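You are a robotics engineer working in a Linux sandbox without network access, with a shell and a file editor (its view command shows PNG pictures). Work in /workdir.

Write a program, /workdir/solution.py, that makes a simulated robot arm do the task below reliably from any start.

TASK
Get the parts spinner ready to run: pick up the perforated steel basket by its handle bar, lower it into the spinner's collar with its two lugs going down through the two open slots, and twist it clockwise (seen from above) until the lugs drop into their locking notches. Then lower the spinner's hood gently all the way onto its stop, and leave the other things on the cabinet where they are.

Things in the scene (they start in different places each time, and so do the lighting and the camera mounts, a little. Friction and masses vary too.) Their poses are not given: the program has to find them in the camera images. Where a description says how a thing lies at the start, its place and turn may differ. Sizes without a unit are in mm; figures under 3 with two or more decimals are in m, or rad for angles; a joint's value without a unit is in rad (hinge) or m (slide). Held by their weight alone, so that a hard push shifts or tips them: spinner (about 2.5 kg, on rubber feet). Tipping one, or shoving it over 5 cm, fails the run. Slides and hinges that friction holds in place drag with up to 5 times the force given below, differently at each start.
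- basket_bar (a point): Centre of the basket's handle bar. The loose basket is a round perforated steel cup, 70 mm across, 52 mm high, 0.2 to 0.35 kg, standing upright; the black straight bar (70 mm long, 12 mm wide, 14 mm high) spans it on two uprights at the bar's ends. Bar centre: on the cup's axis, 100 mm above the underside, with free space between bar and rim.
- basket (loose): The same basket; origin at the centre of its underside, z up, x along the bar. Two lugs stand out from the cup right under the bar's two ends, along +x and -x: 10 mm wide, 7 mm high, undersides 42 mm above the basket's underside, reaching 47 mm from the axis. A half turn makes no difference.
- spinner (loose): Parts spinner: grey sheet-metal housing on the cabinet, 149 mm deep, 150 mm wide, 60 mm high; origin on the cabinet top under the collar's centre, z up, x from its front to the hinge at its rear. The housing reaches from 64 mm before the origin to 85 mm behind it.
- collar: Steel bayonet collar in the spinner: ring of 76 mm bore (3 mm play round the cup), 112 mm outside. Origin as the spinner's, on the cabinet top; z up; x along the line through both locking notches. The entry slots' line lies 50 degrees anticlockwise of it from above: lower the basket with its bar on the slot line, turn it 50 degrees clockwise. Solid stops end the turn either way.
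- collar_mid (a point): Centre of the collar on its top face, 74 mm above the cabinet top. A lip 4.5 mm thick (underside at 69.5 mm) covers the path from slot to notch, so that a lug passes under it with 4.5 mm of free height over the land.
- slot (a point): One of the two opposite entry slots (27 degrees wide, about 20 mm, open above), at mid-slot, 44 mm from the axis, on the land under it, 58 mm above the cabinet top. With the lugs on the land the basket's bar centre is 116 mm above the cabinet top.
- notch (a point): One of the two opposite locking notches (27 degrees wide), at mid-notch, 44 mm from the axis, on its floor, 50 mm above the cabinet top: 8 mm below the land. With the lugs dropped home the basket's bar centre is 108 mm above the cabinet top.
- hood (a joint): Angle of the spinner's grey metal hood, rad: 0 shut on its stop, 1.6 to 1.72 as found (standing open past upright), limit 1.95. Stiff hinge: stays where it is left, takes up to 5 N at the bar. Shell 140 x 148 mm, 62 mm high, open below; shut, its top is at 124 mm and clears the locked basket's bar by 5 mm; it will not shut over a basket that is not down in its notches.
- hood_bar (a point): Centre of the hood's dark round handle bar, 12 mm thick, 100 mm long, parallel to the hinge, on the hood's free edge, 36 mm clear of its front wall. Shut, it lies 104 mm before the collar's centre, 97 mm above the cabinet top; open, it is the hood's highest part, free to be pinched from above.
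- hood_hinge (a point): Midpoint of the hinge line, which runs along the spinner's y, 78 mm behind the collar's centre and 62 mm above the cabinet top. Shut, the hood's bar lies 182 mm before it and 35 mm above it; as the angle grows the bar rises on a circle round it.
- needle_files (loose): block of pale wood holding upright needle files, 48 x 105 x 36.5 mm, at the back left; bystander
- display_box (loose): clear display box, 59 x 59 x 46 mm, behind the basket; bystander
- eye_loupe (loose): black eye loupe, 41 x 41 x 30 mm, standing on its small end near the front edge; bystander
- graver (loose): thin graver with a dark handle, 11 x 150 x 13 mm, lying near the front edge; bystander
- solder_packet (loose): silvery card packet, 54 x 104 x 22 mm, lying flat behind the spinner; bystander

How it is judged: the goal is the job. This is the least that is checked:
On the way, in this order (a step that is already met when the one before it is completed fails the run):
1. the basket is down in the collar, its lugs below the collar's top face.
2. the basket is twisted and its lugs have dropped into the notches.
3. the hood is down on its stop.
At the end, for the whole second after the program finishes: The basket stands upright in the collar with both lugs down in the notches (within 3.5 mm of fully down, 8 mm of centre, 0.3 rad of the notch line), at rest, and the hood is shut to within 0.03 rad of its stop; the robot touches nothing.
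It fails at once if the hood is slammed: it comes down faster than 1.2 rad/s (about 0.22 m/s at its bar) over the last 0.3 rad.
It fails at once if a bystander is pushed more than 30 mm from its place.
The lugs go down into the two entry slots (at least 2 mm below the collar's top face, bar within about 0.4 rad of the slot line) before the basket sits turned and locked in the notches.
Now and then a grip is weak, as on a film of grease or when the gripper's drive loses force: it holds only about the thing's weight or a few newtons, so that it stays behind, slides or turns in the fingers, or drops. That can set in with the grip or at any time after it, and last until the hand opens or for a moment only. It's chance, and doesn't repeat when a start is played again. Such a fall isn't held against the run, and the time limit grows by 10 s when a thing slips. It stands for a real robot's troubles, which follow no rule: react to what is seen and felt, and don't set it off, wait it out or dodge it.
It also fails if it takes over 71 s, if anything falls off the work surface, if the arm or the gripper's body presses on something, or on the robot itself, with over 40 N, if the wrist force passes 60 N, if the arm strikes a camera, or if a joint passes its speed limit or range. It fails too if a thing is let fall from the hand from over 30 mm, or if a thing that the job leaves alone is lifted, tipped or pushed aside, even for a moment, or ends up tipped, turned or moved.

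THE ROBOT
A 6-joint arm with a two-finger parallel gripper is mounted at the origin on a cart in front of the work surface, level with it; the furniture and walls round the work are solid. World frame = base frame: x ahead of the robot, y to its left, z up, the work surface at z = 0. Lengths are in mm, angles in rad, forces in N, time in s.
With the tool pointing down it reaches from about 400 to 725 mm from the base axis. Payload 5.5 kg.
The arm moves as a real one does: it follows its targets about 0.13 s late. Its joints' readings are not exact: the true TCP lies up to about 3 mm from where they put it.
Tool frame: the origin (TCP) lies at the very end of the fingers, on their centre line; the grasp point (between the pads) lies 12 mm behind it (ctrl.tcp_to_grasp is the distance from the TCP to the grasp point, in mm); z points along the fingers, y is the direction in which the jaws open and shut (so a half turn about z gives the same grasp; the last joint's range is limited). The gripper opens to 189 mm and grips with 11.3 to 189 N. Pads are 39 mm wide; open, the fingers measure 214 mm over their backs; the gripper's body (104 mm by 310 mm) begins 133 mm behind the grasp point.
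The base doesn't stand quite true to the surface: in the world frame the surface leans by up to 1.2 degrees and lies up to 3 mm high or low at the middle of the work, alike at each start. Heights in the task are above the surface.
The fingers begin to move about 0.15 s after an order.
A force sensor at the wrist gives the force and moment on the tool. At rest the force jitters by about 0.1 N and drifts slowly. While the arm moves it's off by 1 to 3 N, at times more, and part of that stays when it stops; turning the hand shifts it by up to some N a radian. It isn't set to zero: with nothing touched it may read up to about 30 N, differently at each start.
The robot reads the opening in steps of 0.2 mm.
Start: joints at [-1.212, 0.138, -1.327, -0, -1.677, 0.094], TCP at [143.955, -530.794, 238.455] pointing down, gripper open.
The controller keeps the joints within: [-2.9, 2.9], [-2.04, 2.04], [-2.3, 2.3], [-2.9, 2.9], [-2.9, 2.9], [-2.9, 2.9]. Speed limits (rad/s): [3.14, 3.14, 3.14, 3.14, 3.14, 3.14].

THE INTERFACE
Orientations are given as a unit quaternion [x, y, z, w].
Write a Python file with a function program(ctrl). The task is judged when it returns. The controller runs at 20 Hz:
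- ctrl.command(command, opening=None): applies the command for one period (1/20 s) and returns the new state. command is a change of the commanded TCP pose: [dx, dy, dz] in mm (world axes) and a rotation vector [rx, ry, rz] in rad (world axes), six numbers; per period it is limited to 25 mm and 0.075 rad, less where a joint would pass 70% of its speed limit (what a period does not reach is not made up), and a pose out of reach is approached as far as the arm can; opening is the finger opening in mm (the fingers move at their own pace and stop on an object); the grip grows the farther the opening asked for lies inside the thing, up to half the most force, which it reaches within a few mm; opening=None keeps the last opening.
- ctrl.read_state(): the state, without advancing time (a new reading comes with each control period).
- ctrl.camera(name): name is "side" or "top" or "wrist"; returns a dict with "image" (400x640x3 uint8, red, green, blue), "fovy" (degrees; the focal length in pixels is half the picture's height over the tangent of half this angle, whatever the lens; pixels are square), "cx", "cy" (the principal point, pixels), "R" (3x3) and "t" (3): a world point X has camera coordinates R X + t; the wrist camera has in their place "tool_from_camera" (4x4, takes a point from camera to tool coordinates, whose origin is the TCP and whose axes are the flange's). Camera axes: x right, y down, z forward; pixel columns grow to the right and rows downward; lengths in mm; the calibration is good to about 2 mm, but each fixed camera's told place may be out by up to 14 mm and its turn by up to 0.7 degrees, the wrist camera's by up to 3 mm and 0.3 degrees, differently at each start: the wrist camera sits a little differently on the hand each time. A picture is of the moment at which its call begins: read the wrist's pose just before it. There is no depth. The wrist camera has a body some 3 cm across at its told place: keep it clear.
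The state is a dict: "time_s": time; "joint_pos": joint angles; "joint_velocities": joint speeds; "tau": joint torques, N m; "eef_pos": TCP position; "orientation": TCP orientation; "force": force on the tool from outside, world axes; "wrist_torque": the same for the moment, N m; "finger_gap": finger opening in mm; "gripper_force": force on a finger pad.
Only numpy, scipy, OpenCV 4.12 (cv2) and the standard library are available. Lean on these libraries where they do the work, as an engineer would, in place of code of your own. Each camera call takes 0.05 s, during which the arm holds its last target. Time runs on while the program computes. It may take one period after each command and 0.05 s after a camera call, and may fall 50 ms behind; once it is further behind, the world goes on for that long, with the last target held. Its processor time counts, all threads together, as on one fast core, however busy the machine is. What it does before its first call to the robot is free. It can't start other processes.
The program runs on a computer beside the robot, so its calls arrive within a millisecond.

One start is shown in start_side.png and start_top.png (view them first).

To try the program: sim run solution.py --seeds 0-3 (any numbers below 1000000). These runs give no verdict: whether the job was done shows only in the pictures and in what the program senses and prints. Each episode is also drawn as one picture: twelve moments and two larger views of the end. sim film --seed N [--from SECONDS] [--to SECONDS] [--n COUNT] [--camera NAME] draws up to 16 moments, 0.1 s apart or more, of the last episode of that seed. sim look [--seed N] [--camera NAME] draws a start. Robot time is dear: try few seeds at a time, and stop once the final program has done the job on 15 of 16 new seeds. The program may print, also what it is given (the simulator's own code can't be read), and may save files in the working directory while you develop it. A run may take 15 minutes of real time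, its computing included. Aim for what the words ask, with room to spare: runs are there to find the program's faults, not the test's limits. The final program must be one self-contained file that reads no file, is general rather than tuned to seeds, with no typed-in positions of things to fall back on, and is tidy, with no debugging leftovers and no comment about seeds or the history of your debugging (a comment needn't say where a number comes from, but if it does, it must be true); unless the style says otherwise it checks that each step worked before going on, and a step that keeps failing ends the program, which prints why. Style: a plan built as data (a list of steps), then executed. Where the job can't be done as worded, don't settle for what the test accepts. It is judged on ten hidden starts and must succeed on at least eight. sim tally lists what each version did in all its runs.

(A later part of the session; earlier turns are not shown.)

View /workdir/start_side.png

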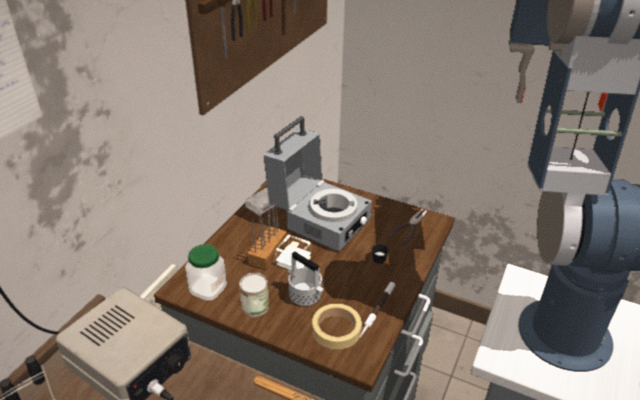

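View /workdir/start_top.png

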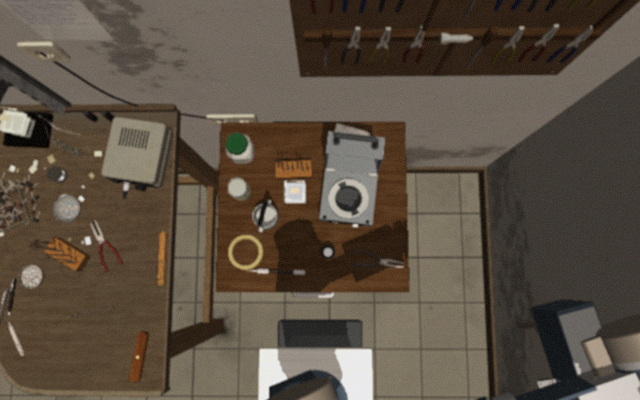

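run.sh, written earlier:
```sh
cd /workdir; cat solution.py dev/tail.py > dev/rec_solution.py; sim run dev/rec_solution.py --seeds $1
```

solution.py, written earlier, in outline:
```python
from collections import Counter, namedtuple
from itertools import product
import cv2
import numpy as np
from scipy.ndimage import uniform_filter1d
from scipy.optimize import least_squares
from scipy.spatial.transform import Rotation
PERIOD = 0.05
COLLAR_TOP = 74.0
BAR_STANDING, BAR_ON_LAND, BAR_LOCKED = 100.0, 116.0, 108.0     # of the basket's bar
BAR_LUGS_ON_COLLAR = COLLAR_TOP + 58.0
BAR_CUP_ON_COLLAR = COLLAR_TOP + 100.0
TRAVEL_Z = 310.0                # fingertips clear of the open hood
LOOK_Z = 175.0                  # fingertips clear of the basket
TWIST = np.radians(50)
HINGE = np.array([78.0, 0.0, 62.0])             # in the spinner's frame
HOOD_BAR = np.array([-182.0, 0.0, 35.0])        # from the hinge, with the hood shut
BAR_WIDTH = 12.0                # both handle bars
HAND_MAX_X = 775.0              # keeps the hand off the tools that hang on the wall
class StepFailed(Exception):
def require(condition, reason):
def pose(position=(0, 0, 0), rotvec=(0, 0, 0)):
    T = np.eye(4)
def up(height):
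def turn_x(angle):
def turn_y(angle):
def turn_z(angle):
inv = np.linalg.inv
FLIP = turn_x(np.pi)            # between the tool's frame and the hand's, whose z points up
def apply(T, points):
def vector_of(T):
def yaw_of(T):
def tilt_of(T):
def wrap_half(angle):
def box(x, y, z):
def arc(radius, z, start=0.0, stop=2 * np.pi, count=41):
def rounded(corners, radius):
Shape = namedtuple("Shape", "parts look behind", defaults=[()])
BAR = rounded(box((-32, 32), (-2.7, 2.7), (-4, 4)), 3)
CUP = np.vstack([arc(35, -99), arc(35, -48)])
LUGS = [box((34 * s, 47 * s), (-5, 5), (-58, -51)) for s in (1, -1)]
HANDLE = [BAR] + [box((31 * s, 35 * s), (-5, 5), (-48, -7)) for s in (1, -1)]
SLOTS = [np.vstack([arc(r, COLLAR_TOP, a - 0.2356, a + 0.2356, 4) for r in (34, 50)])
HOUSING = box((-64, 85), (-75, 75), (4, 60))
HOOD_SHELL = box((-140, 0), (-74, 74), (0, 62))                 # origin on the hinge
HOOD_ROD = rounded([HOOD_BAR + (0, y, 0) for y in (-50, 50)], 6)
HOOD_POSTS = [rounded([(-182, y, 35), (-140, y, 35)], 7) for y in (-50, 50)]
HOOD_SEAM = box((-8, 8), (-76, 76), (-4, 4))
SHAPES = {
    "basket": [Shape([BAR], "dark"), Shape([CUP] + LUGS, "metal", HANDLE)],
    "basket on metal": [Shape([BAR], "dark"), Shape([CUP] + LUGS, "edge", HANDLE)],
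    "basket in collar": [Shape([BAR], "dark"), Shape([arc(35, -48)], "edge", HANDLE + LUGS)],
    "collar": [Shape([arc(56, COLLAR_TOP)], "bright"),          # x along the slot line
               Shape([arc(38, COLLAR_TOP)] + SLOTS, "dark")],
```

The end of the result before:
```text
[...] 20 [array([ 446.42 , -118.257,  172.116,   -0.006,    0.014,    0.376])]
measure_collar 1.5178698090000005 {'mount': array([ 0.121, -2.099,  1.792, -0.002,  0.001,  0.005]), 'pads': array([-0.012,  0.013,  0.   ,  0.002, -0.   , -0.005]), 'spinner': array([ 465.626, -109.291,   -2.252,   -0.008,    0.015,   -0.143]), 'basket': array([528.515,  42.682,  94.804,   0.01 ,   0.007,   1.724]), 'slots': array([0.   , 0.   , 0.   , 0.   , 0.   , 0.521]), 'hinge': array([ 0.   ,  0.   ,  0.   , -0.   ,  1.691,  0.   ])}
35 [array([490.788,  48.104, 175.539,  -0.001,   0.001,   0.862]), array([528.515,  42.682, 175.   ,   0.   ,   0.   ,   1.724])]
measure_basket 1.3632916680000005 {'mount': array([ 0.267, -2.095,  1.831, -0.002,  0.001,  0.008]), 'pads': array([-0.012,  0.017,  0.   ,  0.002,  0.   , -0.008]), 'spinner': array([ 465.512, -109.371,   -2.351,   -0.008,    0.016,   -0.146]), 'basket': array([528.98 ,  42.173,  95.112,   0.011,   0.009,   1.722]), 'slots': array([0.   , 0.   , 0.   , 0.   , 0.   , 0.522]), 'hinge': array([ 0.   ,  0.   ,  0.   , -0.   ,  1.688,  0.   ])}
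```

```bash
bash /workdir/dev/run.sh 0
```

```text
seed 0: ran (39.04 s, 1.09 s of it while the program computed)
  peaks (forces smoothed over 0.04 s; joint_speed as a share of its limit): {'wrist_N': 39.37, 'joint_speed': 0.39}
  printed:
      0.0 s  find the spinner and the basket
      0.0 s  survey from above
      3.0 s  measure the collar
      4.5 s  measure the basket
      6.7 s  grip the basket
      8.5 s  lift the basket
       held [-0.056 -0.043 16.65   0.001  0.013 -0.003] [ 0.084 -0.044 -0.903  0.001  0.012 -0.003] 0.950084924697876
      9.3 s  carry it over the collar
       held [-1.267 -0.159 13.86   0.002  0.014 -0.004] [-1.175 -0.123 -2.805  0.     0.001 -0.001] 0.7309926748275757
     11.7 s  lower it through the slots
       land at 111.5726659412668
     15.5 s  twist it into the notches
       drop 7.941475951763849
     19.3 s  let go and check the lock
       seat 3.567492072796726 106.97486330723257 50.24587842129634 0.8841196298599243
     20.7 s  pinch the hood's bar
     24.3 s  lower the hood
       hood 0.024199108311498484 16.844110353810375 5.9233018709366885 [-1.57   0.958] 0.0
     28.4 s  let go and check the hood
       hood angle 0.14195946347614696 0.4633595049381256
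             failed: the hood stands 0.14 rad open
     30.8 s  pinch the hood's bar
             failed: the fingers did not find the hood's bar
     33.1 s  pinch the hood's bar
             failed: the fingers did not find the hood's bar
     35.4 s  pinch the hood's bar
             failed: the fingers did not find the hood's bar
    Stopped: 'pinch the hood's bar' keeps failing.
    dev/rec/216676_1659.pkl spinner [ 461.832 -113.014   -2.362   -0.007    0.013   -0.153] slot 29.9 mount [ 0.04  -1.784  1.718  0.001  0.002  0.011]
seed 0 drawn, picture: /workdir/pics/film_3_0.png
1 run
```

View /workdir/pics/film_3_0.png

```bash
cd /workdir; cat > dev/show.py <<'E'
import sys,pickle,glob,os;sys.path.insert(0,'.')
from solution import *
np.set_printoptions(precision=2,suppress=True,linewidth=200)
def load(n):
    fs=sorted(glob.glob('dev/rec/*.pkl'),key=os.path.getmtime)
    return pickle.load(open(n if n.endswith('pkl') else fs[int(n)],'rb'))
def hand(s): return pose(s['eef_pos'],Rotation.from_quat(s['orientation']).as_rotvec())@FLIP
def views(log):
    out=[]
    for e in log:
        if e[0]=='state': s=e[1]
        if e[0]=='cam': out.append(View(e[2],hand(s),s['finger_gap']) if e[1]=='wrist' else View(e[2]))
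    return out
def draw(view,items,centre,h=90,size=480,txt=''):
    k=size/(2*h);A=np.array([[k,0,size/2-k*centre[0]],[0,k,size/2-k*centre[1]]])
    im=(255*(view.rgb[...,::-1]/255)**.7*(0.75+0.25*view.free[...,None])).astype(np.uint8)
    im=cv2.warpAffine(im,A,(size,size),flags=cv2.INTER_CUBIC)
    for sh,T in items:
        o=view.outline(sh,T,3.0)
        if len(o.points)==0: continue
        for p,l in zip(view.project(apply(T,o.points)),o.looks):
            q=A@[*p,1];cv2.circle(im,(int(q[0]+.5),int(q[1]+.5)),1,{'dark':(0,0,255),'bright':(255,0,0),'metal':(0,255,0),'red':(255,255,0),'edge':(0,255,255)}[l],-1)
    cv2.putText(im,txt,(5,18),0,.55,(255,0,255),2)
    return im
def sheet(ims,n,path):
    ims=list(ims)
    while len(ims)%n: ims.append(ims[0]*0)
    cv2.imwrite(path,np.vstack([np.hstack(ims[i:i+n]) for i in range(0,len(ims),n)]))
def fits(n,t0=0,size=480):
    log,F=load(n);V=views(log);ims=[]
    for t,fr,things,i in F:
        if things==['pads'] or t<t0: continue
        sc=Scene();sc.frames=fr;v=V[i]
        if v.hand is not None: v.P=v.projection(fr['mount'])
        th=[x for x in things if x!='pads'];T=sc.pose(th[0],v)
        off={'hood':(-90,0,40),'housing':(20,50,60),'collar':(0,0,74)}.get(th[0],(0,0,-40))
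        c=v.project(apply(T,[off]))[0];h={'hood':170,'housing':160,'collar':100}.get(th[0],80)
        if v.hand is None: h/=3
        ims.append(draw(v,[(sc.shapes(x,v),sc.pose(x,v)) for x in things],c,h,size,'%.1f %s %.2f'%(t,th[0],sc.score(v,th[0]))))
    return ims
def trace(n,a,b,k=1):
    log,F=load(n);g=log[0][1]['eef_pos'].copy();f0=None;i=0
    for e in log:
        if e[0]=='cmd':
            g+=e[1][:3];s=e[3]
            if a<=s['time_s']<=b:
                if f0 is None: f0=s['force'];t0=s['wrist_torque'][2]
                if i%k==0: print('%.2f'%s['time_s'],s['eef_pos'],g-s['eef_pos'],'yaw %.1f'%np.degrees(yaw_of(hand(s))),'F',s['force']-f0,'T %.2f gap %.1f gf %.0f'%(s['wrist_torque'][2]-t0,s['finger_gap'],s['gripper_force']))
                i+=1
if __name__=='__main__':
    if len(sys.argv)==2: sheet(fits(sys.argv[1]),4,'dev/v.png')
    else: trace(sys.argv[1],*map(float,sys.argv[2:]))
E
python3 dev/show.py -1; python3 dev/show.py -1 7.8 9.3 2;echo; python3 dev/show.py -1 11.7 19.8 2; echo;python3 dev/show.py -1 23.4 29.2 2
```

View /workdir/dev/v.png

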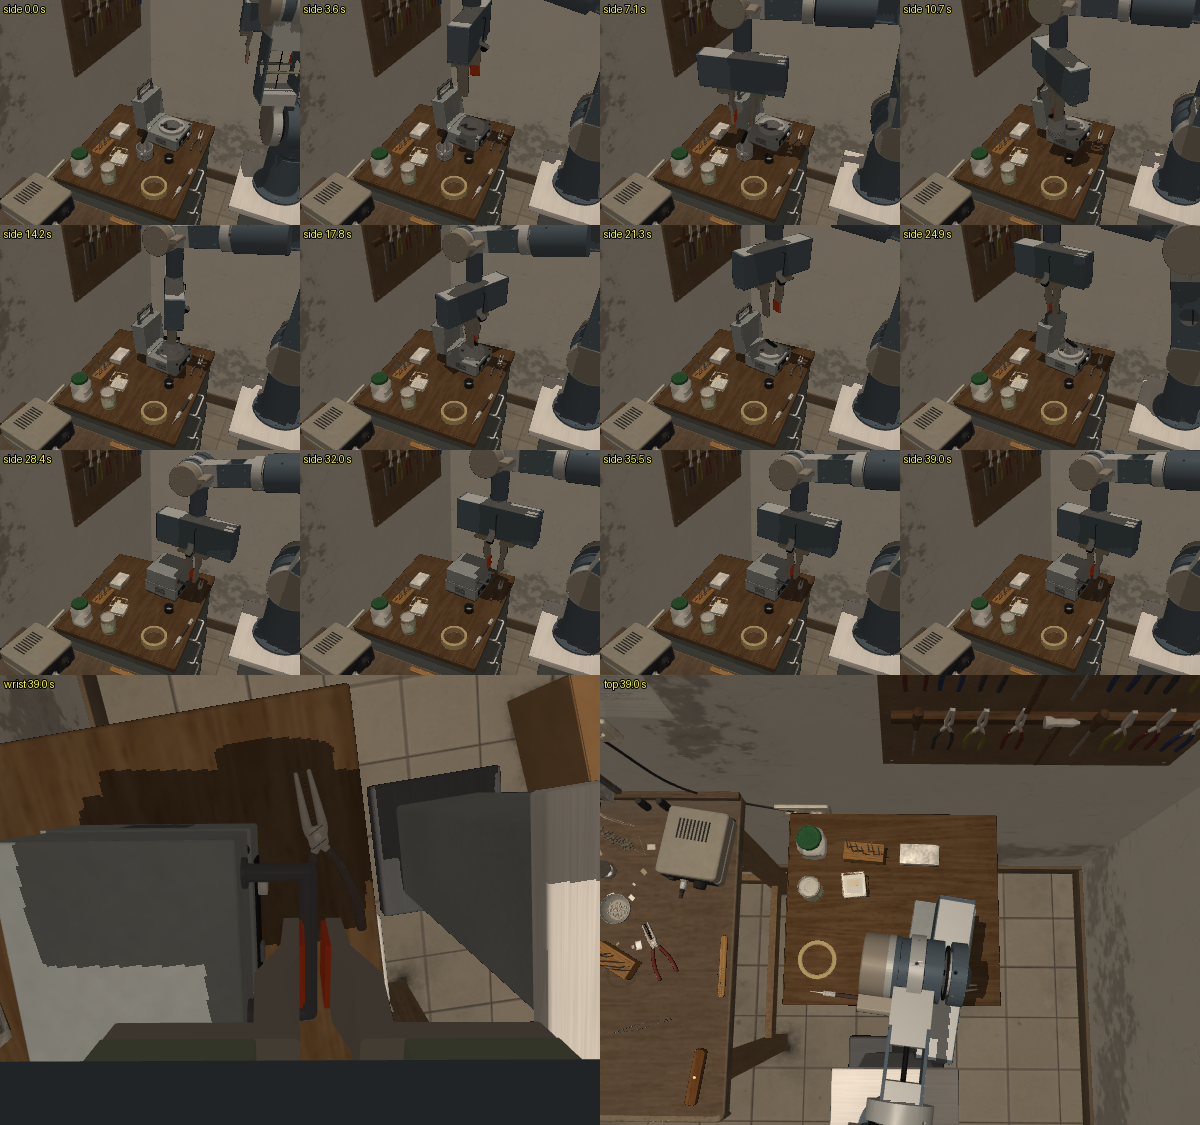

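```text
7.82 [529.97  41.5   89.95] [-0.11  0.22 -9.26] yaw 98.6 F [0. 0. 0.] T 0.00 gap 44.0 gf 0
7.92 [529.82  41.47  82.85] [ 0.02  0.24 -5.21] yaw 98.6 F [-0.39  0.88  0.64] T -0.00 gap 44.0 gf 0
8.02 [529.77  41.46  79.15] [ 0.06  0.25 -1.75] yaw 98.6 F [-0.51 -0.94  0.42] T -0.00 gap 44.0 gf 0
8.12 [529.84  41.47  78.13] [-0.01  0.24 -0.72] yaw 98.6 F [-0.29 -0.27  1.12] T -0.00 gap 44.0 gf 0
8.22 [529.93  41.49  77.98] [-0.09  0.23 -0.57] yaw 98.6 F [-0.27 -0.46  1.34] T -0.00 gap 44.0 gf 0
8.32 [529.94  41.49  77.95] [-0.11  0.22 -0.54] yaw 98.6 F [-0.15 -0.3   1.33] T 0.01 gap 44.0 gf 0
8.42 [529.88  41.69  77.89] [-0.05  0.02 -0.48] yaw 98.6 F [-0.64  0.01  1.45] T -0.00 gap 25.4 gf 0
8.52 [529.85  41.88  77.85] [-0.02 -0.17 -0.45] yaw 98.6 F [-0.2  -0.76  1.76] T -0.01 gap 11.6 gf 94
8.62 [529.85  41.88  77.85] [-0.02 -0.17  1.27] yaw 98.6 F [-0.24 -0.94  1.75] T -0.01 gap 11.6 gf 94
8.72 [529.85  41.88  77.85] [-0.01 -0.17  4.98] yaw 98.6 F [-0.05 -0.76  1.72] T -0.02 gap 11.6 gf 94
8.82 [527.18  41.42  77.91] [2.66 0.3  8.92] yaw 98.6 F [-1.24 -0.28 -1.8 ] T 0.00 gap 11.6 gf 94
8.92 [525.63  41.15  80.82] [4.2  0.57 9.45] yaw 98.6 F [-1.42 -0.75 -1.96] T -0.00 gap 11.6 gf 94
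9.02 [527.25  41.43  85.98] [2.58 0.28 5.42] yaw 98.6 F [-0.55 -0.78 -0.6 ] T -0.00 gap 11.6 gf 94
9.12 [528.47  41.65  89.2 ] [1.36 0.07 2.21] yaw 98.6 F [-0.58 -1.06 -1.03] T 0.00 gap 11.6 gf 94
9.22 [529.05  41.75  90.5 ] [ 0.79 -0.04  0.9 ] yaw 98.6 F [-0.48 -1.05 -1.56] T 0.00 gap 11.6 gf 94

11.72 [ 469.32 -108.07  164.17] [-0.36 -0.31 -1.29] yaw 21.6 F [0. 0. 0.] T 0.00 gap 11.6 gf 94
11.87 [ 469.14 -108.26  163.63] [ 0.12  0.04 -0.81] yaw 21.6 F [-0.23 -0.05  0.  ] T 0.02 gap 11.6 gf 94
11.97 [ 469.27 -108.3   163.4 ] [ 0.3   0.23 -0.64] yaw 21.6 F [ 0.29  0.27 -0.2 ] T 0.01 gap 11.6 gf 94
12.07 [ 469.42 -108.31  163.18] [ 0.45  0.4  -0.48] yaw 21.6 F [ 0.5  -0.12 -0.18] T 0.01 gap 11.6 gf 94
12.17 [ 469.56 -108.33  162.98] [ 0.46  0.5  -0.3 ] yaw 21.6 F [ 0.22  0.07 -0.28] T -0.00 gap 11.6 gf 94
12.27 [ 469.86 -108.37  162.85] [ 0.14  0.52 -1.85] yaw 21.6 F [-0.41  0.15 -0.21] T 0.01 gap 11.6 gf 94
12.37 [ 470.14 -108.4   161.9 ] [-0.17  0.55 -2.56] yaw 21.6 F [0.07 0.54 0.12] T 0.01 gap 11.6 gf 94
12.47 [ 470.03 -108.39  160.27] [-0.08  0.53 -2.6 ] yaw 21.6 F [-0.35  0.82  0.22] T 0.00 gap 11.6 gf 94
12.57 [ 469.91 -108.37  158.43] [ 0.01  0.5  -2.42] yaw 21.6 F [ 0.08  1.02 -0.09] T 0.01 gap 11.6 gf 94
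12.67 [ 469.87 -108.37  156.73] [ 0.04  0.49 -2.39] yaw 21.6 F [-0.41 -0.07 -0.19] T 0.00 gap 11.6 gf 94
12.77 [ 469.85 -108.37  155.07] [ 0.03  0.48 -2.39] yaw 21.6 F [-0.1   0.28  0.16] T 0.00 gap 11.6 gf 94
12.87 [ 469.81 -108.36  153.63] [ 0.07  0.47 -0.96] yaw 21.6 F [-0.02  0.08 -0.28] T -0.00 gap 11.6 gf 94
12.97 [ 469.79 -108.36  153.17] [ 0.09  0.47 -0.5 ] yaw 21.6 F [ 0.16 -0.19  0.27] T 0.00 gap 11.6 gf 94
13.07 [ 469.87 -108.37  152.49] [-0.05  0.45 -4.53] yaw 21.6 F [0.59 0.35 1.21] T 0.00 gap 11.6 gf 94
13.17 [ 469.91 -108.37  149.12] [-0.16  0.43 -5.87] yaw 21.6 F [-0.31  0.17  0.78] T 0.01 gap 11.6 gf 94
13.27 [ 469.74 -108.35  144.54] [-0.06  0.38 -6.  ] yaw 21.6 F [-0.79  0.49 -0.28] T 0.02 gap 11.6 gf 94
13.37 [ 469.65 -108.34  139.82] [-0.03  0.34 -6.  ] yaw 21.6 F [-0.11  0.38 -0.22] T 0.01 gap 11.6 gf 94
13.47 [ 469.59 -108.33  135.12] [-0.03  0.31 -6.02] yaw 21.6 F [-0.83  0.54  0.4 ] T 0.01 gap 11.6 gf 94
13.57 [ 469.54 -108.32  130.42] [-0.05  0.27 -6.03] yaw 21.6 F [-0.5   0.4  -0.26] T 0.01 gap 11.6 gf 94
13.67 [ 469.49 -108.32  125.72] [-0.06  0.24 -6.04] yaw 21.6 F [ 0.13  0.07 -0.08] T 0.01 gap 11.6 gf 94
13.77 [ 469.37 -108.3   121.64] [ 0.05  0.23 -1.97] yaw 21.6 F [-0.08  0.11 -0.66] T -0.00 gap 11.6 gf 94
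13.87 [ 469.31 -108.3   120.33] [ 0.11  0.22 -0.65] yaw 21.6 F [-0.3   0.22 -0.01] T 0.01 gap 11.6 gf 94
13.97 [ 469.43 -108.31  119.92] [-0.04  0.23 -2.04] yaw 21.6 F [-0.6   0.27  0.96] T 0.02 gap 11.6 gf 94
14.07 [ 469.45 -108.31  118.62] [-0.08  0.22 -2.53] yaw 21.6 F [-0.23  0.72  0.52] T 0.01 gap 11.6 gf 94
14.17 [ 469.41 -108.31  116.88] [-0.07  0.2  -2.58] yaw 21.6 F [-0.22  0.61  0.54] T 0.01 gap 11.6 gf 94
14.27 [ 469.38 -108.3   115.08] [-0.06  0.19 -2.58] yaw 21.6 F [-0.49 -0.32  0.07] T 0.01 gap 11.6 gf 94
14.37 [ 469.35 -108.3   113.28] [-0.05  0.17 -2.57] yaw 21.6 F [-0.3   0.17  0.15] T 0.02 gap 11.6 gf 94
14.47 [ 469.32 -108.3   111.49] [-0.05  0.16 -2.57] yaw 21.6 F [ 0.16 -0.1   0.34] T 0.01 gap 11.6 gf 94
14.57 [ 469.3  -108.29  109.69] [-0.05  0.15 -2.57] yaw 21.6 F [-0.12 -0.34  0.25] T 0.01 gap 11.6 gf 94
14.67 [ 469.28 -108.29  107.9 ] [-0.05  0.13 -2.57] yaw 21.6 F [-0.03 -0.01  0.04] T 0.00 gap 11.6 gf 94
14.77 [ 469.25 -108.29  106.11] [-0.05  0.12 -2.57] yaw 21.6 F [0.1  0.39 0.35] T 0.01 gap 11.6 gf 94
14.87 [ 469.23 -108.28  104.32] [-0.06  0.11 -2.57] yaw 21.6 F [-0.32 -0.09 -0.49] T 0.00 gap 11.6 gf 94
14.97 [ 469.21 -108.28  102.52] [-0.06  0.09 -2.57] yaw 21.6 F [-0.27  0.11  0.31] T 0.01 gap 11.6 gf 94
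15.07 [ 469.19 -108.28  100.73] [-0.06  0.08 -2.57] yaw 21.6 F [-0.32  0.24  0.3 ] T 0.01 gap 11.6 gf 94
15.17 [ 469.16 -108.27   98.94] [-0.06  0.07 -2.57] yaw 21.6 F [-0.78  0.37  0.18] T 0.01 gap 11.6 gf 94
15.27 [ 469.14 -108.27   97.15] [-0.07  0.05 -2.57] yaw 21.6 F [-0.05 -0.01  0.06] T 0.01 gap 11.6 gf 94
15.37 [ 469.13 -108.27   95.37] [-0.07  0.05 -1.69] yaw 21.6 F [0.2  0.54 3.39] T -0.00 gap 11.6 gf 94
15.47 [ 469.25 -108.32   95.25] [-0.02  0.01  0.01] yaw 21.6 F [-4.03 -0.54 20.  ] T 0.01 gap 11.6 gf 94
15.57 [ 469.24 -108.32   95.25] [-0.02  0.01  2.2 ] yaw 21.6 F [-4.07 -0.37 20.07] T 0.02 gap 11.6 gf 94
15.67 [ 469.25 -108.32   95.25] [-0.02  0.01  2.2 ] yaw 21.6 F [-4.21 -0.45 19.99] T 0.01 gap 11.6 gf 94
15.77 [ 469.15 -108.29   95.26] [ 0.07 -0.02  2.2 ] yaw 21.6 F [-0.67  0.2  19.14] T 0.00 gap 11.6 gf 94
15.87 [ 469.1  -108.28   95.26] [ 0.16 -0.09  3.09] yaw 21.4 F [ 0.82  1.08 18.37] T 0.16 gap 11.6 gf 94
15.97 [ 468.71 -108.24   95.26] [ 0.58 -0.21  3.94] yaw 19.3 F [ 1.3   1.28 18.3 ] T 0.14 gap 11.6 gf 94
16.07 [ 468.12 -108.18   95.27] [ 1.19 -0.33  4.81] yaw 16.6 F [ 1.93  1.68 18.72] T 0.13 gap 11.6 gf 94
16.17 [ 467.38 -108.57   95.31] [ 1.96 -0.01  5.58] yaw 13.8 F [ 1.01  1.28 14.  ] T 0.10 gap 11.6 gf 94
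16.27 [ 466.67 -108.82   95.35] [2.68 0.16 6.09] yaw 10.9 F [ 0.98  1.17 10.97] T 0.08 gap 11.6 gf 94
16.37 [ 466.15 -108.86   95.38] [3.21 0.14 6.43] yaw 8.0 F [0.29 1.62 9.03] T 0.07 gap 11.6 gf 94
16.47 [ 465.86 -108.63   95.4 ] [ 3.52 -0.17  6.72] yaw 5.2 F [0.33 4.14 9.77] T 0.10 gap 11.6 gf 94
16.57 [ 465.64 -108.67   95.45] [ 3.75 -0.2   7.02] yaw 2.3 F [0.72 4.68 9.2 ] T 0.10 gap 11.6 gf 94
16.67 [ 465.41 -108.73   95.5 ] [ 3.98 -0.22  7.25] yaw -0.5 F [0.86 5.09 9.15] T 0.09 gap 11.6 gf 94
16.77 [ 465.46 -108.89   95.71] [ 3.93 -0.13  7.29] yaw -3.4 F [1.93 3.28 1.61] T 0.04 gap 11.6 gf 94
16.87 [ 465.44 -109.1    95.8 ] [3.94 0.01 7.19] yaw -6.2 F [3.59 2.93 0.22] T 0.05 gap 11.6 gf 94
16.97 [ 465.41 -109.19   95.86] [3.96 0.02 7.13] yaw -9.1 F [ 2.73  2.84 -0.06] T 0.04 gap 11.6 gf 94
17.07 [ 465.38 -109.26   95.91] [3.99 0.03 7.09] yaw -12.0 F [3.37 3.17 0.18] T 0.05 gap 11.6 gf 94
17.17 [ 465.33 -109.33   95.96] [4.02 0.02 7.04] yaw -14.8 F [3.27 4.52 0.6 ] T 0.04 gap 11.6 gf 94
17.27 [ 465.35 -109.3    95.99] [ 3.98 -0.08  7.  ] yaw -17.7 F [3.81 4.81 0.19] T 0.05 gap 11.6 gf 94
17.37 [ 465.38 -109.32   96.04] [ 3.93 -0.13  6.96] yaw -20.5 F [ 4.58  5.14 -0.61] T 0.05 gap 11.6 gf 94
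17.47 [ 465.42 -109.4    96.09] [ 3.87 -0.12  6.91] yaw -23.4 F [ 5.14  5.1  -0.64] T 0.06 gap 11.6 gf 94
17.57 [ 465.44 -109.49   96.14] [ 3.83 -0.06  6.86] yaw -26.2 F [ 4.48  7.18 -1.58] T 0.04 gap 11.6 gf 94
17.67 [ 465.47 -109.54   96.75] [ 3.8  -0.01  6.25] yaw -27.8 F [ 3.33  6.26 -0.82] T 0.03 gap 11.6 gf 94
17.77 [ 466.09 -109.71   98.44] [3.18 0.16 4.56] yaw -28.2 F [ 2.44  5.9  -0.98] T 0.04 gap 11.6 gf 94
17.87 [ 467.16 -109.7   100.07] [2.12 0.14 2.93] yaw -28.3 F [  3.75   4.95 -12.28] T 0.06 gap 11.6 gf 94
17.97 [ 467.49 -109.57  100.44] [1.79 0.02 2.56] yaw -28.4 F [  4.29   4.71 -19.84] T -0.03 gap 11.6 gf 94
18.07 [ 467.46 -109.39  101.06] [ 1.81 -0.16  1.94] yaw -28.4 F [  3.62   6.7  -21.91] T 0.04 gap 11.6 gf 94
18.17 [ 467.85 -109.3   101.8 ] [ 1.42 -0.25  1.2 ] yaw -28.4 F [  3.03   6.88 -22.63] T 0.11 gap 11.6 gf 94
18.27 [ 468.29 -109.31  102.4 ] [ 0.97 -0.24 -0.3 ] yaw -28.4 F [  2.71   6.44 -22.26] T 0.12 gap 11.6 gf 94
18.37 [ 468.33 -109.31  102.47] [ 0.9  -0.25 -2.16] yaw -28.4 F [  2.69   6.21 -22.67] T 0.09 gap 11.6 gf 94
18.47 [ 468.55 -109.34  102.47] [ 0.66 -0.23 -3.95] yaw -28.4 F [  0.43   6.07 -22.31] T 0.13 gap 11.6 gf 94
18.57 [ 470.92 -109.6   102.47] [-1.74  0.01 -5.75] yaw -28.4 F [  1.69   6.26 -21.29] T 0.12 gap 11.6 gf 94
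18.67 [ 472.9  -110.04  101.94] [-3.74  0.45 -7.02] yaw -28.4 F [  3.24   5.39 -20.28] T 0.16 gap 11.6 gf 94
18.77 [ 472.21 -110.45   99.78] [-3.08  0.84 -6.65] yaw -28.4 F [-0.11  6.71 -7.28] T 0.04 gap 11.6 gf 94
18.87 [ 472.62 -110.51   98.08] [-3.51  0.89 -6.75] yaw -28.4 F [3.52 6.14 0.16] T 0.04 gap 11.6 gf 94
18.97 [ 471.42 -110.37   95.  ] [-2.33  0.74 -5.46] yaw -28.4 F [ 2.98  5.89 -0.52] T 0.04 gap 11.6 gf 94
19.07 [ 470.42 -110.26   92.03] [-1.36  0.62 -4.28] yaw -28.4 F [ 2.56  5.43 -0.36] T 0.04 gap 11.6 gf 94
19.17 [ 470.09 -110.21   89.56] [-1.06  0.57 -3.61] yaw -28.4 F [4.7  5.77 0.34] T 0.05 gap 11.6 gf 94
19.27 [ 470.02 -110.22   87.46] [-1.01  0.56 -3.31] yaw -28.4 F [5.93 5.4  6.84] T 0.08 gap 11.6 gf 94
19.37 [ 470.25 -110.29   87.26] [-0.23  0.08  0.2 ] yaw -28.4 F [ 0.77  4.12 36.75] T 0.04 gap 11.6 gf 94
19.47 [ 470.24 -110.3    87.23] [-0.22  0.08  0.24] yaw -28.4 F [ 0.62  4.47 43.5 ] T 0.05 gap 11.6 gf 94
19.57 [ 469.82 -110.17   86.34] [ 0.2  -0.04  1.12] yaw -28.4 F [2.42 6.49 2.04] T 0.06 gap 30.1 gf 0
19.67 [ 469.72 -110.17   86.08] [ 0.3  -0.04  1.39] yaw -28.4 F [3.21 6.22 2.76] T 0.04 gap 42.2 gf 0
19.77 [ 468.95 -110.09   85.98] [ 1.07 -0.12  1.48] yaw -28.4 F [3.27 5.85 2.95] T 0.04 gap 43.7 gf 0

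23.42 [ 603.   -128.45  232.36] [-0.28  0.25 -8.82] yaw -98.6 F [0. 0. 0.] T 0.00 gap 44.0 gf 0
23.52 [ 602.71 -128.54  225.53] [-0.05  0.33 -5.56] yaw -98.6 F [-0.24  0.58 -0.54] T -0.00 gap 44.0 gf 0
23.62 [ 602.59 -128.57  221.47] [ 0.06  0.35 -2.21] yaw -98.6 F [ 0.09 -0.71 -0.64] T -0.00 gap 44.0 gf 0
23.72 [ 602.57 -128.56  220.05] [ 0.08  0.35 -0.78] yaw -98.6 F [-0.47 -0.59  0.52] T 0.00 gap 44.0 gf 0
23.82 [ 602.67 -128.18  219.77] [-0.02 -0.03 -0.51] yaw -98.6 F [ 0.03 -0.44  0.41] T 0.00 gap 44.0 gf 0
23.92 [ 602.7  -128.18  219.74] [-0.05 -0.04 -0.48] yaw -98.6 F [-0.1  -0.71  0.49] T 0.00 gap 44.0 gf 0
24.02 [ 602.7  -128.18  219.72] [-0.05 -0.04 -0.45] yaw -98.6 F [-0.07 -0.51  0.42] T -0.02 gap 37.5 gf 0
24.12 [ 603.66 -128.31  219.87] [-1.01  0.09 -0.61] yaw -98.6 F [10.73 -1.85  8.28] T 0.10 gap 16.1 gf 5
24.22 [ 604.32 -128.39  220.07] [-1.66  0.17 -0.81] yaw -98.6 F [ 9.55 -2.1   8.85] T 0.20 gap 11.9 gf 12
24.32 [ 604.32 -128.39  220.09] [-2.48  0.3  -0.37] yaw -98.6 F [ 9.03 -2.08  7.7 ] T 0.27 gap 11.6 gf 24
24.42 [ 603.52 -128.28  220.44] [-6.    0.85  0.85] yaw -98.6 F [ 8.09 -2.08  0.57] T 0.26 gap 11.6 gf 24
24.52 [ 599.76 -127.81  221.61] [-10.2    1.6    1.92] yaw -98.6 F [ 8.64 -1.31  1.1 ] T 0.26 gap 11.6 gf 24
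24.62 [ 592.38 -126.9   223.82] [-13.57   2.32   2.11] yaw -98.6 F [10.07  1.85  1.63] T 0.26 gap 11.6 gf 24
24.72 [ 582.64 -125.72  226.27] [-14.7    2.81   1.42] yaw -98.6 F [ 6.73  1.21 -0.27] T 0.24 gap 11.6 gf 24
24.82 [ 571.97 -124.42  228.27] [-14.99   3.17   0.52] yaw -98.6 F [7.58 2.17 0.79] T 0.21 gap 11.6 gf 24
24.92 [ 561.08 -123.07  229.65] [-15.1    3.56  -0.44] yaw -98.7 F [8.86 4.53 3.06] T 0.19 gap 11.6 gf 24
25.02 [ 550.15 -121.4   230.37] [-15.16   3.67  -1.4 ] yaw -98.7 F [8.17 4.12 4.85] T 0.22 gap 11.6 gf 24
25.12 [ 539.17 -119.74  230.44] [-15.14   3.8   -2.37] yaw -98.7 F [7.95 5.17 5.9 ] T 0.24 gap 11.6 gf 24
25.22 [ 528.19 -117.97  229.81] [-15.06   3.81  -3.26] yaw -98.7 F [8.37 4.2  8.47] T 0.24 gap 11.6 gf 24
25.32 [ 517.22 -116.22  228.47] [-14.89   3.74  -4.07] yaw -98.7 F [6.48 3.79 7.73] T 0.25 gap 11.6 gf 24
25.42 [ 506.32 -114.53  226.45] [-14.66   3.69  -4.86] yaw -98.7 F [6.88 4.37 5.51] T 0.23 gap 11.6 gf 24
25.52 [ 495.55 -112.88  223.73] [-14.35   3.67  -5.66] yaw -98.7 F [6.64 2.03 6.  ] T 0.24 gap 11.6 gf 24
25.62 [ 484.98 -111.27  220.36] [-14.01   3.58  -6.43] yaw -98.7 F [6.18 1.73 5.83] T 0.25 gap 11.6 gf 24
25.72 [ 474.63 -109.72  216.33] [-13.64   3.49  -7.17] yaw -98.8 F [4.47 2.41 5.62] T 0.24 gap 11.6 gf 24
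25.82 [ 464.55 -108.22  211.69] [-13.25   3.4   -7.88] yaw -98.8 F [4.3  1.61 6.52] T 0.25 gap 11.6 gf 24
25.92 [ 454.77 -106.76  206.46] [-12.8    3.3   -8.59] yaw -98.8 F [4.94 2.32 6.11] T 0.26 gap 11.6 gf 24
26.02 [ 445.34 -105.35  200.64] [-12.35   3.2   -9.27] yaw -98.8 F [4.01 1.8  6.74] T 0.26 gap 11.6 gf 24
26.12 [ 436.26 -104.    194.26] [-11.84   3.08  -9.91] yaw -98.8 F [5.17 1.4  6.41] T 0.27 gap 11.6 gf 24
26.22 [ 427.6  -102.71  187.33] [-11.33   2.96 -10.51] yaw -98.8 F [3.94 3.08 4.64] T 0.26 gap 11.6 gf 24
26.32 [ 419.43 -101.5   179.9 ] [-10.65   2.82 -10.89] yaw -98.8 F [4.76 2.13 4.36] T 0.27 gap 11.6 gf 24
26.42 [ 411.93 -100.39  172.19] [ -9.65   2.62 -10.76] yaw -98.8 F [6.11 1.79 4.21] T 0.28 gap 11.6 gf 24
26.52 [405.34 -99.42 164.57] [ -8.69   2.44 -10.43] yaw -98.8 F [6.27 3.65 3.15] T 0.28 gap 11.6 gf 24
26.62 [399.66 -98.58 157.21] [ -7.86   2.31 -10.03] yaw -98.8 F [6.32 2.87 2.92] T 0.27 gap 11.6 gf 24
26.72 [394.78 -97.86 150.17] [-7.15  2.2  -9.62] yaw -98.8 F [7.65 1.87 2.06] T 0.28 gap 11.6 gf 24
26.82 [390.6  -97.24 143.49] [-6.47  2.06 -9.18] yaw -98.8 F [7.64 1.46 2.02] T 0.28 gap 11.6 gf 24
26.92 [387.02 -96.73 137.18] [-5.86  1.94 -8.62] yaw -98.8 F [8.89 2.5  1.5 ] T 0.28 gap 11.6 gf 24
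27.02 [384.02 -96.29 131.33] [-5.27  1.84 -8.08] yaw -98.8 F [9.41 1.19 2.34] T 0.30 gap 11.6 gf 24
27.12 [381.49 -95.93 125.93] [-4.7   1.74 -7.56] yaw -98.8 F [10.03  2.68  1.77] T 0.29 gap 11.6 gf 24
27.22 [379.36 -95.63 120.95] [-4.23  1.67 -7.03] yaw -98.8 F [8.9  2.54 2.69] T 0.30 gap 11.6 gf 24
27.32 [377.57 -95.37 116.4 ] [-3.83  1.61 -6.53] yaw -98.8 F [9.4  3.   2.49] T 0.30 gap 11.6 gf 24
27.42 [376.06 -95.15 112.25] [-3.49  1.56 -6.05] yaw -98.8 F [8.07 2.66 3.66] T 0.29 gap 11.6 gf 24
27.52 [374.79 -94.97 108.49] [-3.25  1.53 -5.61] yaw -98.8 F [8.62 3.17 3.95] T 0.30 gap 11.6 gf 24
27.62 [373.72 -94.81 105.08] [-3.03  1.51 -5.22] yaw -98.8 F [7.7 2.6 4. ] T 0.29 gap 11.6 gf 24
27.72 [372.81 -94.67 101.99] [-2.86  1.47 -4.86] yaw -98.8 F [7.8  2.34 3.4 ] T 0.30 gap 11.6 gf 24
27.82 [372.04 -94.57  99.18] [-2.69  1.44 -4.54] yaw -98.8 F [7.76 2.2  3.97] T 0.30 gap 11.6 gf 24
27.92 [371.39 -94.49  96.64] [-2.55  1.41 -4.24] yaw -98.8 F [7.95 1.79 4.15] T 0.29 gap 11.6 gf 24
28.02 [370.83 -94.41  94.33] [-2.42  1.39 -3.97] yaw -98.8 F [7.5  2.56 4.1 ] T 0.30 gap 11.6 gf 24
28.12 [370.35 -94.35  92.24] [-2.3   1.37 -3.73] yaw -98.8 F [7.13 2.59 4.41] T 0.30 gap 11.6 gf 24
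28.22 [369.93 -94.3   90.33] [-2.23  1.37 -3.63] yaw -98.8 F [6.5  2.89 4.15] T 0.30 gap 11.6 gf 24
28.32 [369.57 -94.26  88.58] [-2.24  1.38 -3.67] yaw -98.8 F [ 4.58  2.97 16.77] T 0.28 gap 11.6 gf 24
28.42 [369.51 -94.26  88.32] [0.06 0.   0.25] yaw -98.8 F [ 2.55  3.07 24.69] T 0.27 gap 11.6 gf 24
28.52 [369.51 -94.26  88.32] [0.06 0.01 0.25] yaw -98.8 F [ 2.79  2.72 24.57] T 0.27 gap 11.6 gf 24
28.62 [369.19 -94.23  87.86] [ 0.38 -0.03  0.72] yaw -98.8 F [-0.69 -0.05 -0.19] T 0.01 gap 27.9 gf 0
28.72 [368.42 -94.15  87.25] [ 1.15 -0.11  1.33] yaw -98.8 F [0.49 0.1  0.51] T 0.00 gap 33.3 gf 0
28.82 [367.68 -94.07  86.94] [ 1.89 -0.19  1.64] yaw -98.7 F [-0.18 -0.42 -0.03] T 0.01 gap 33.8 gf 0
28.92 [368.34 -94.14  87.92] [ 1.27 -0.1   3.87] yaw -98.7 F [ 0.09 -0.5  -0.27] T 0.00 gap 34.1 gf 0
29.02 [368.69 -94.18  91.02] [ 1.03 -0.01  8.27] yaw -98.7 F [ 0.6  -0.03  0.35] T 0.00 gap 34.1 gf 0
29.12 [368.59 -94.18  97.17] [ 1.25  0.03 13.91] yaw -98.7 F [ 1.18 -0.34 -0.94] T 0.01 gap 34.1 gf 0
```

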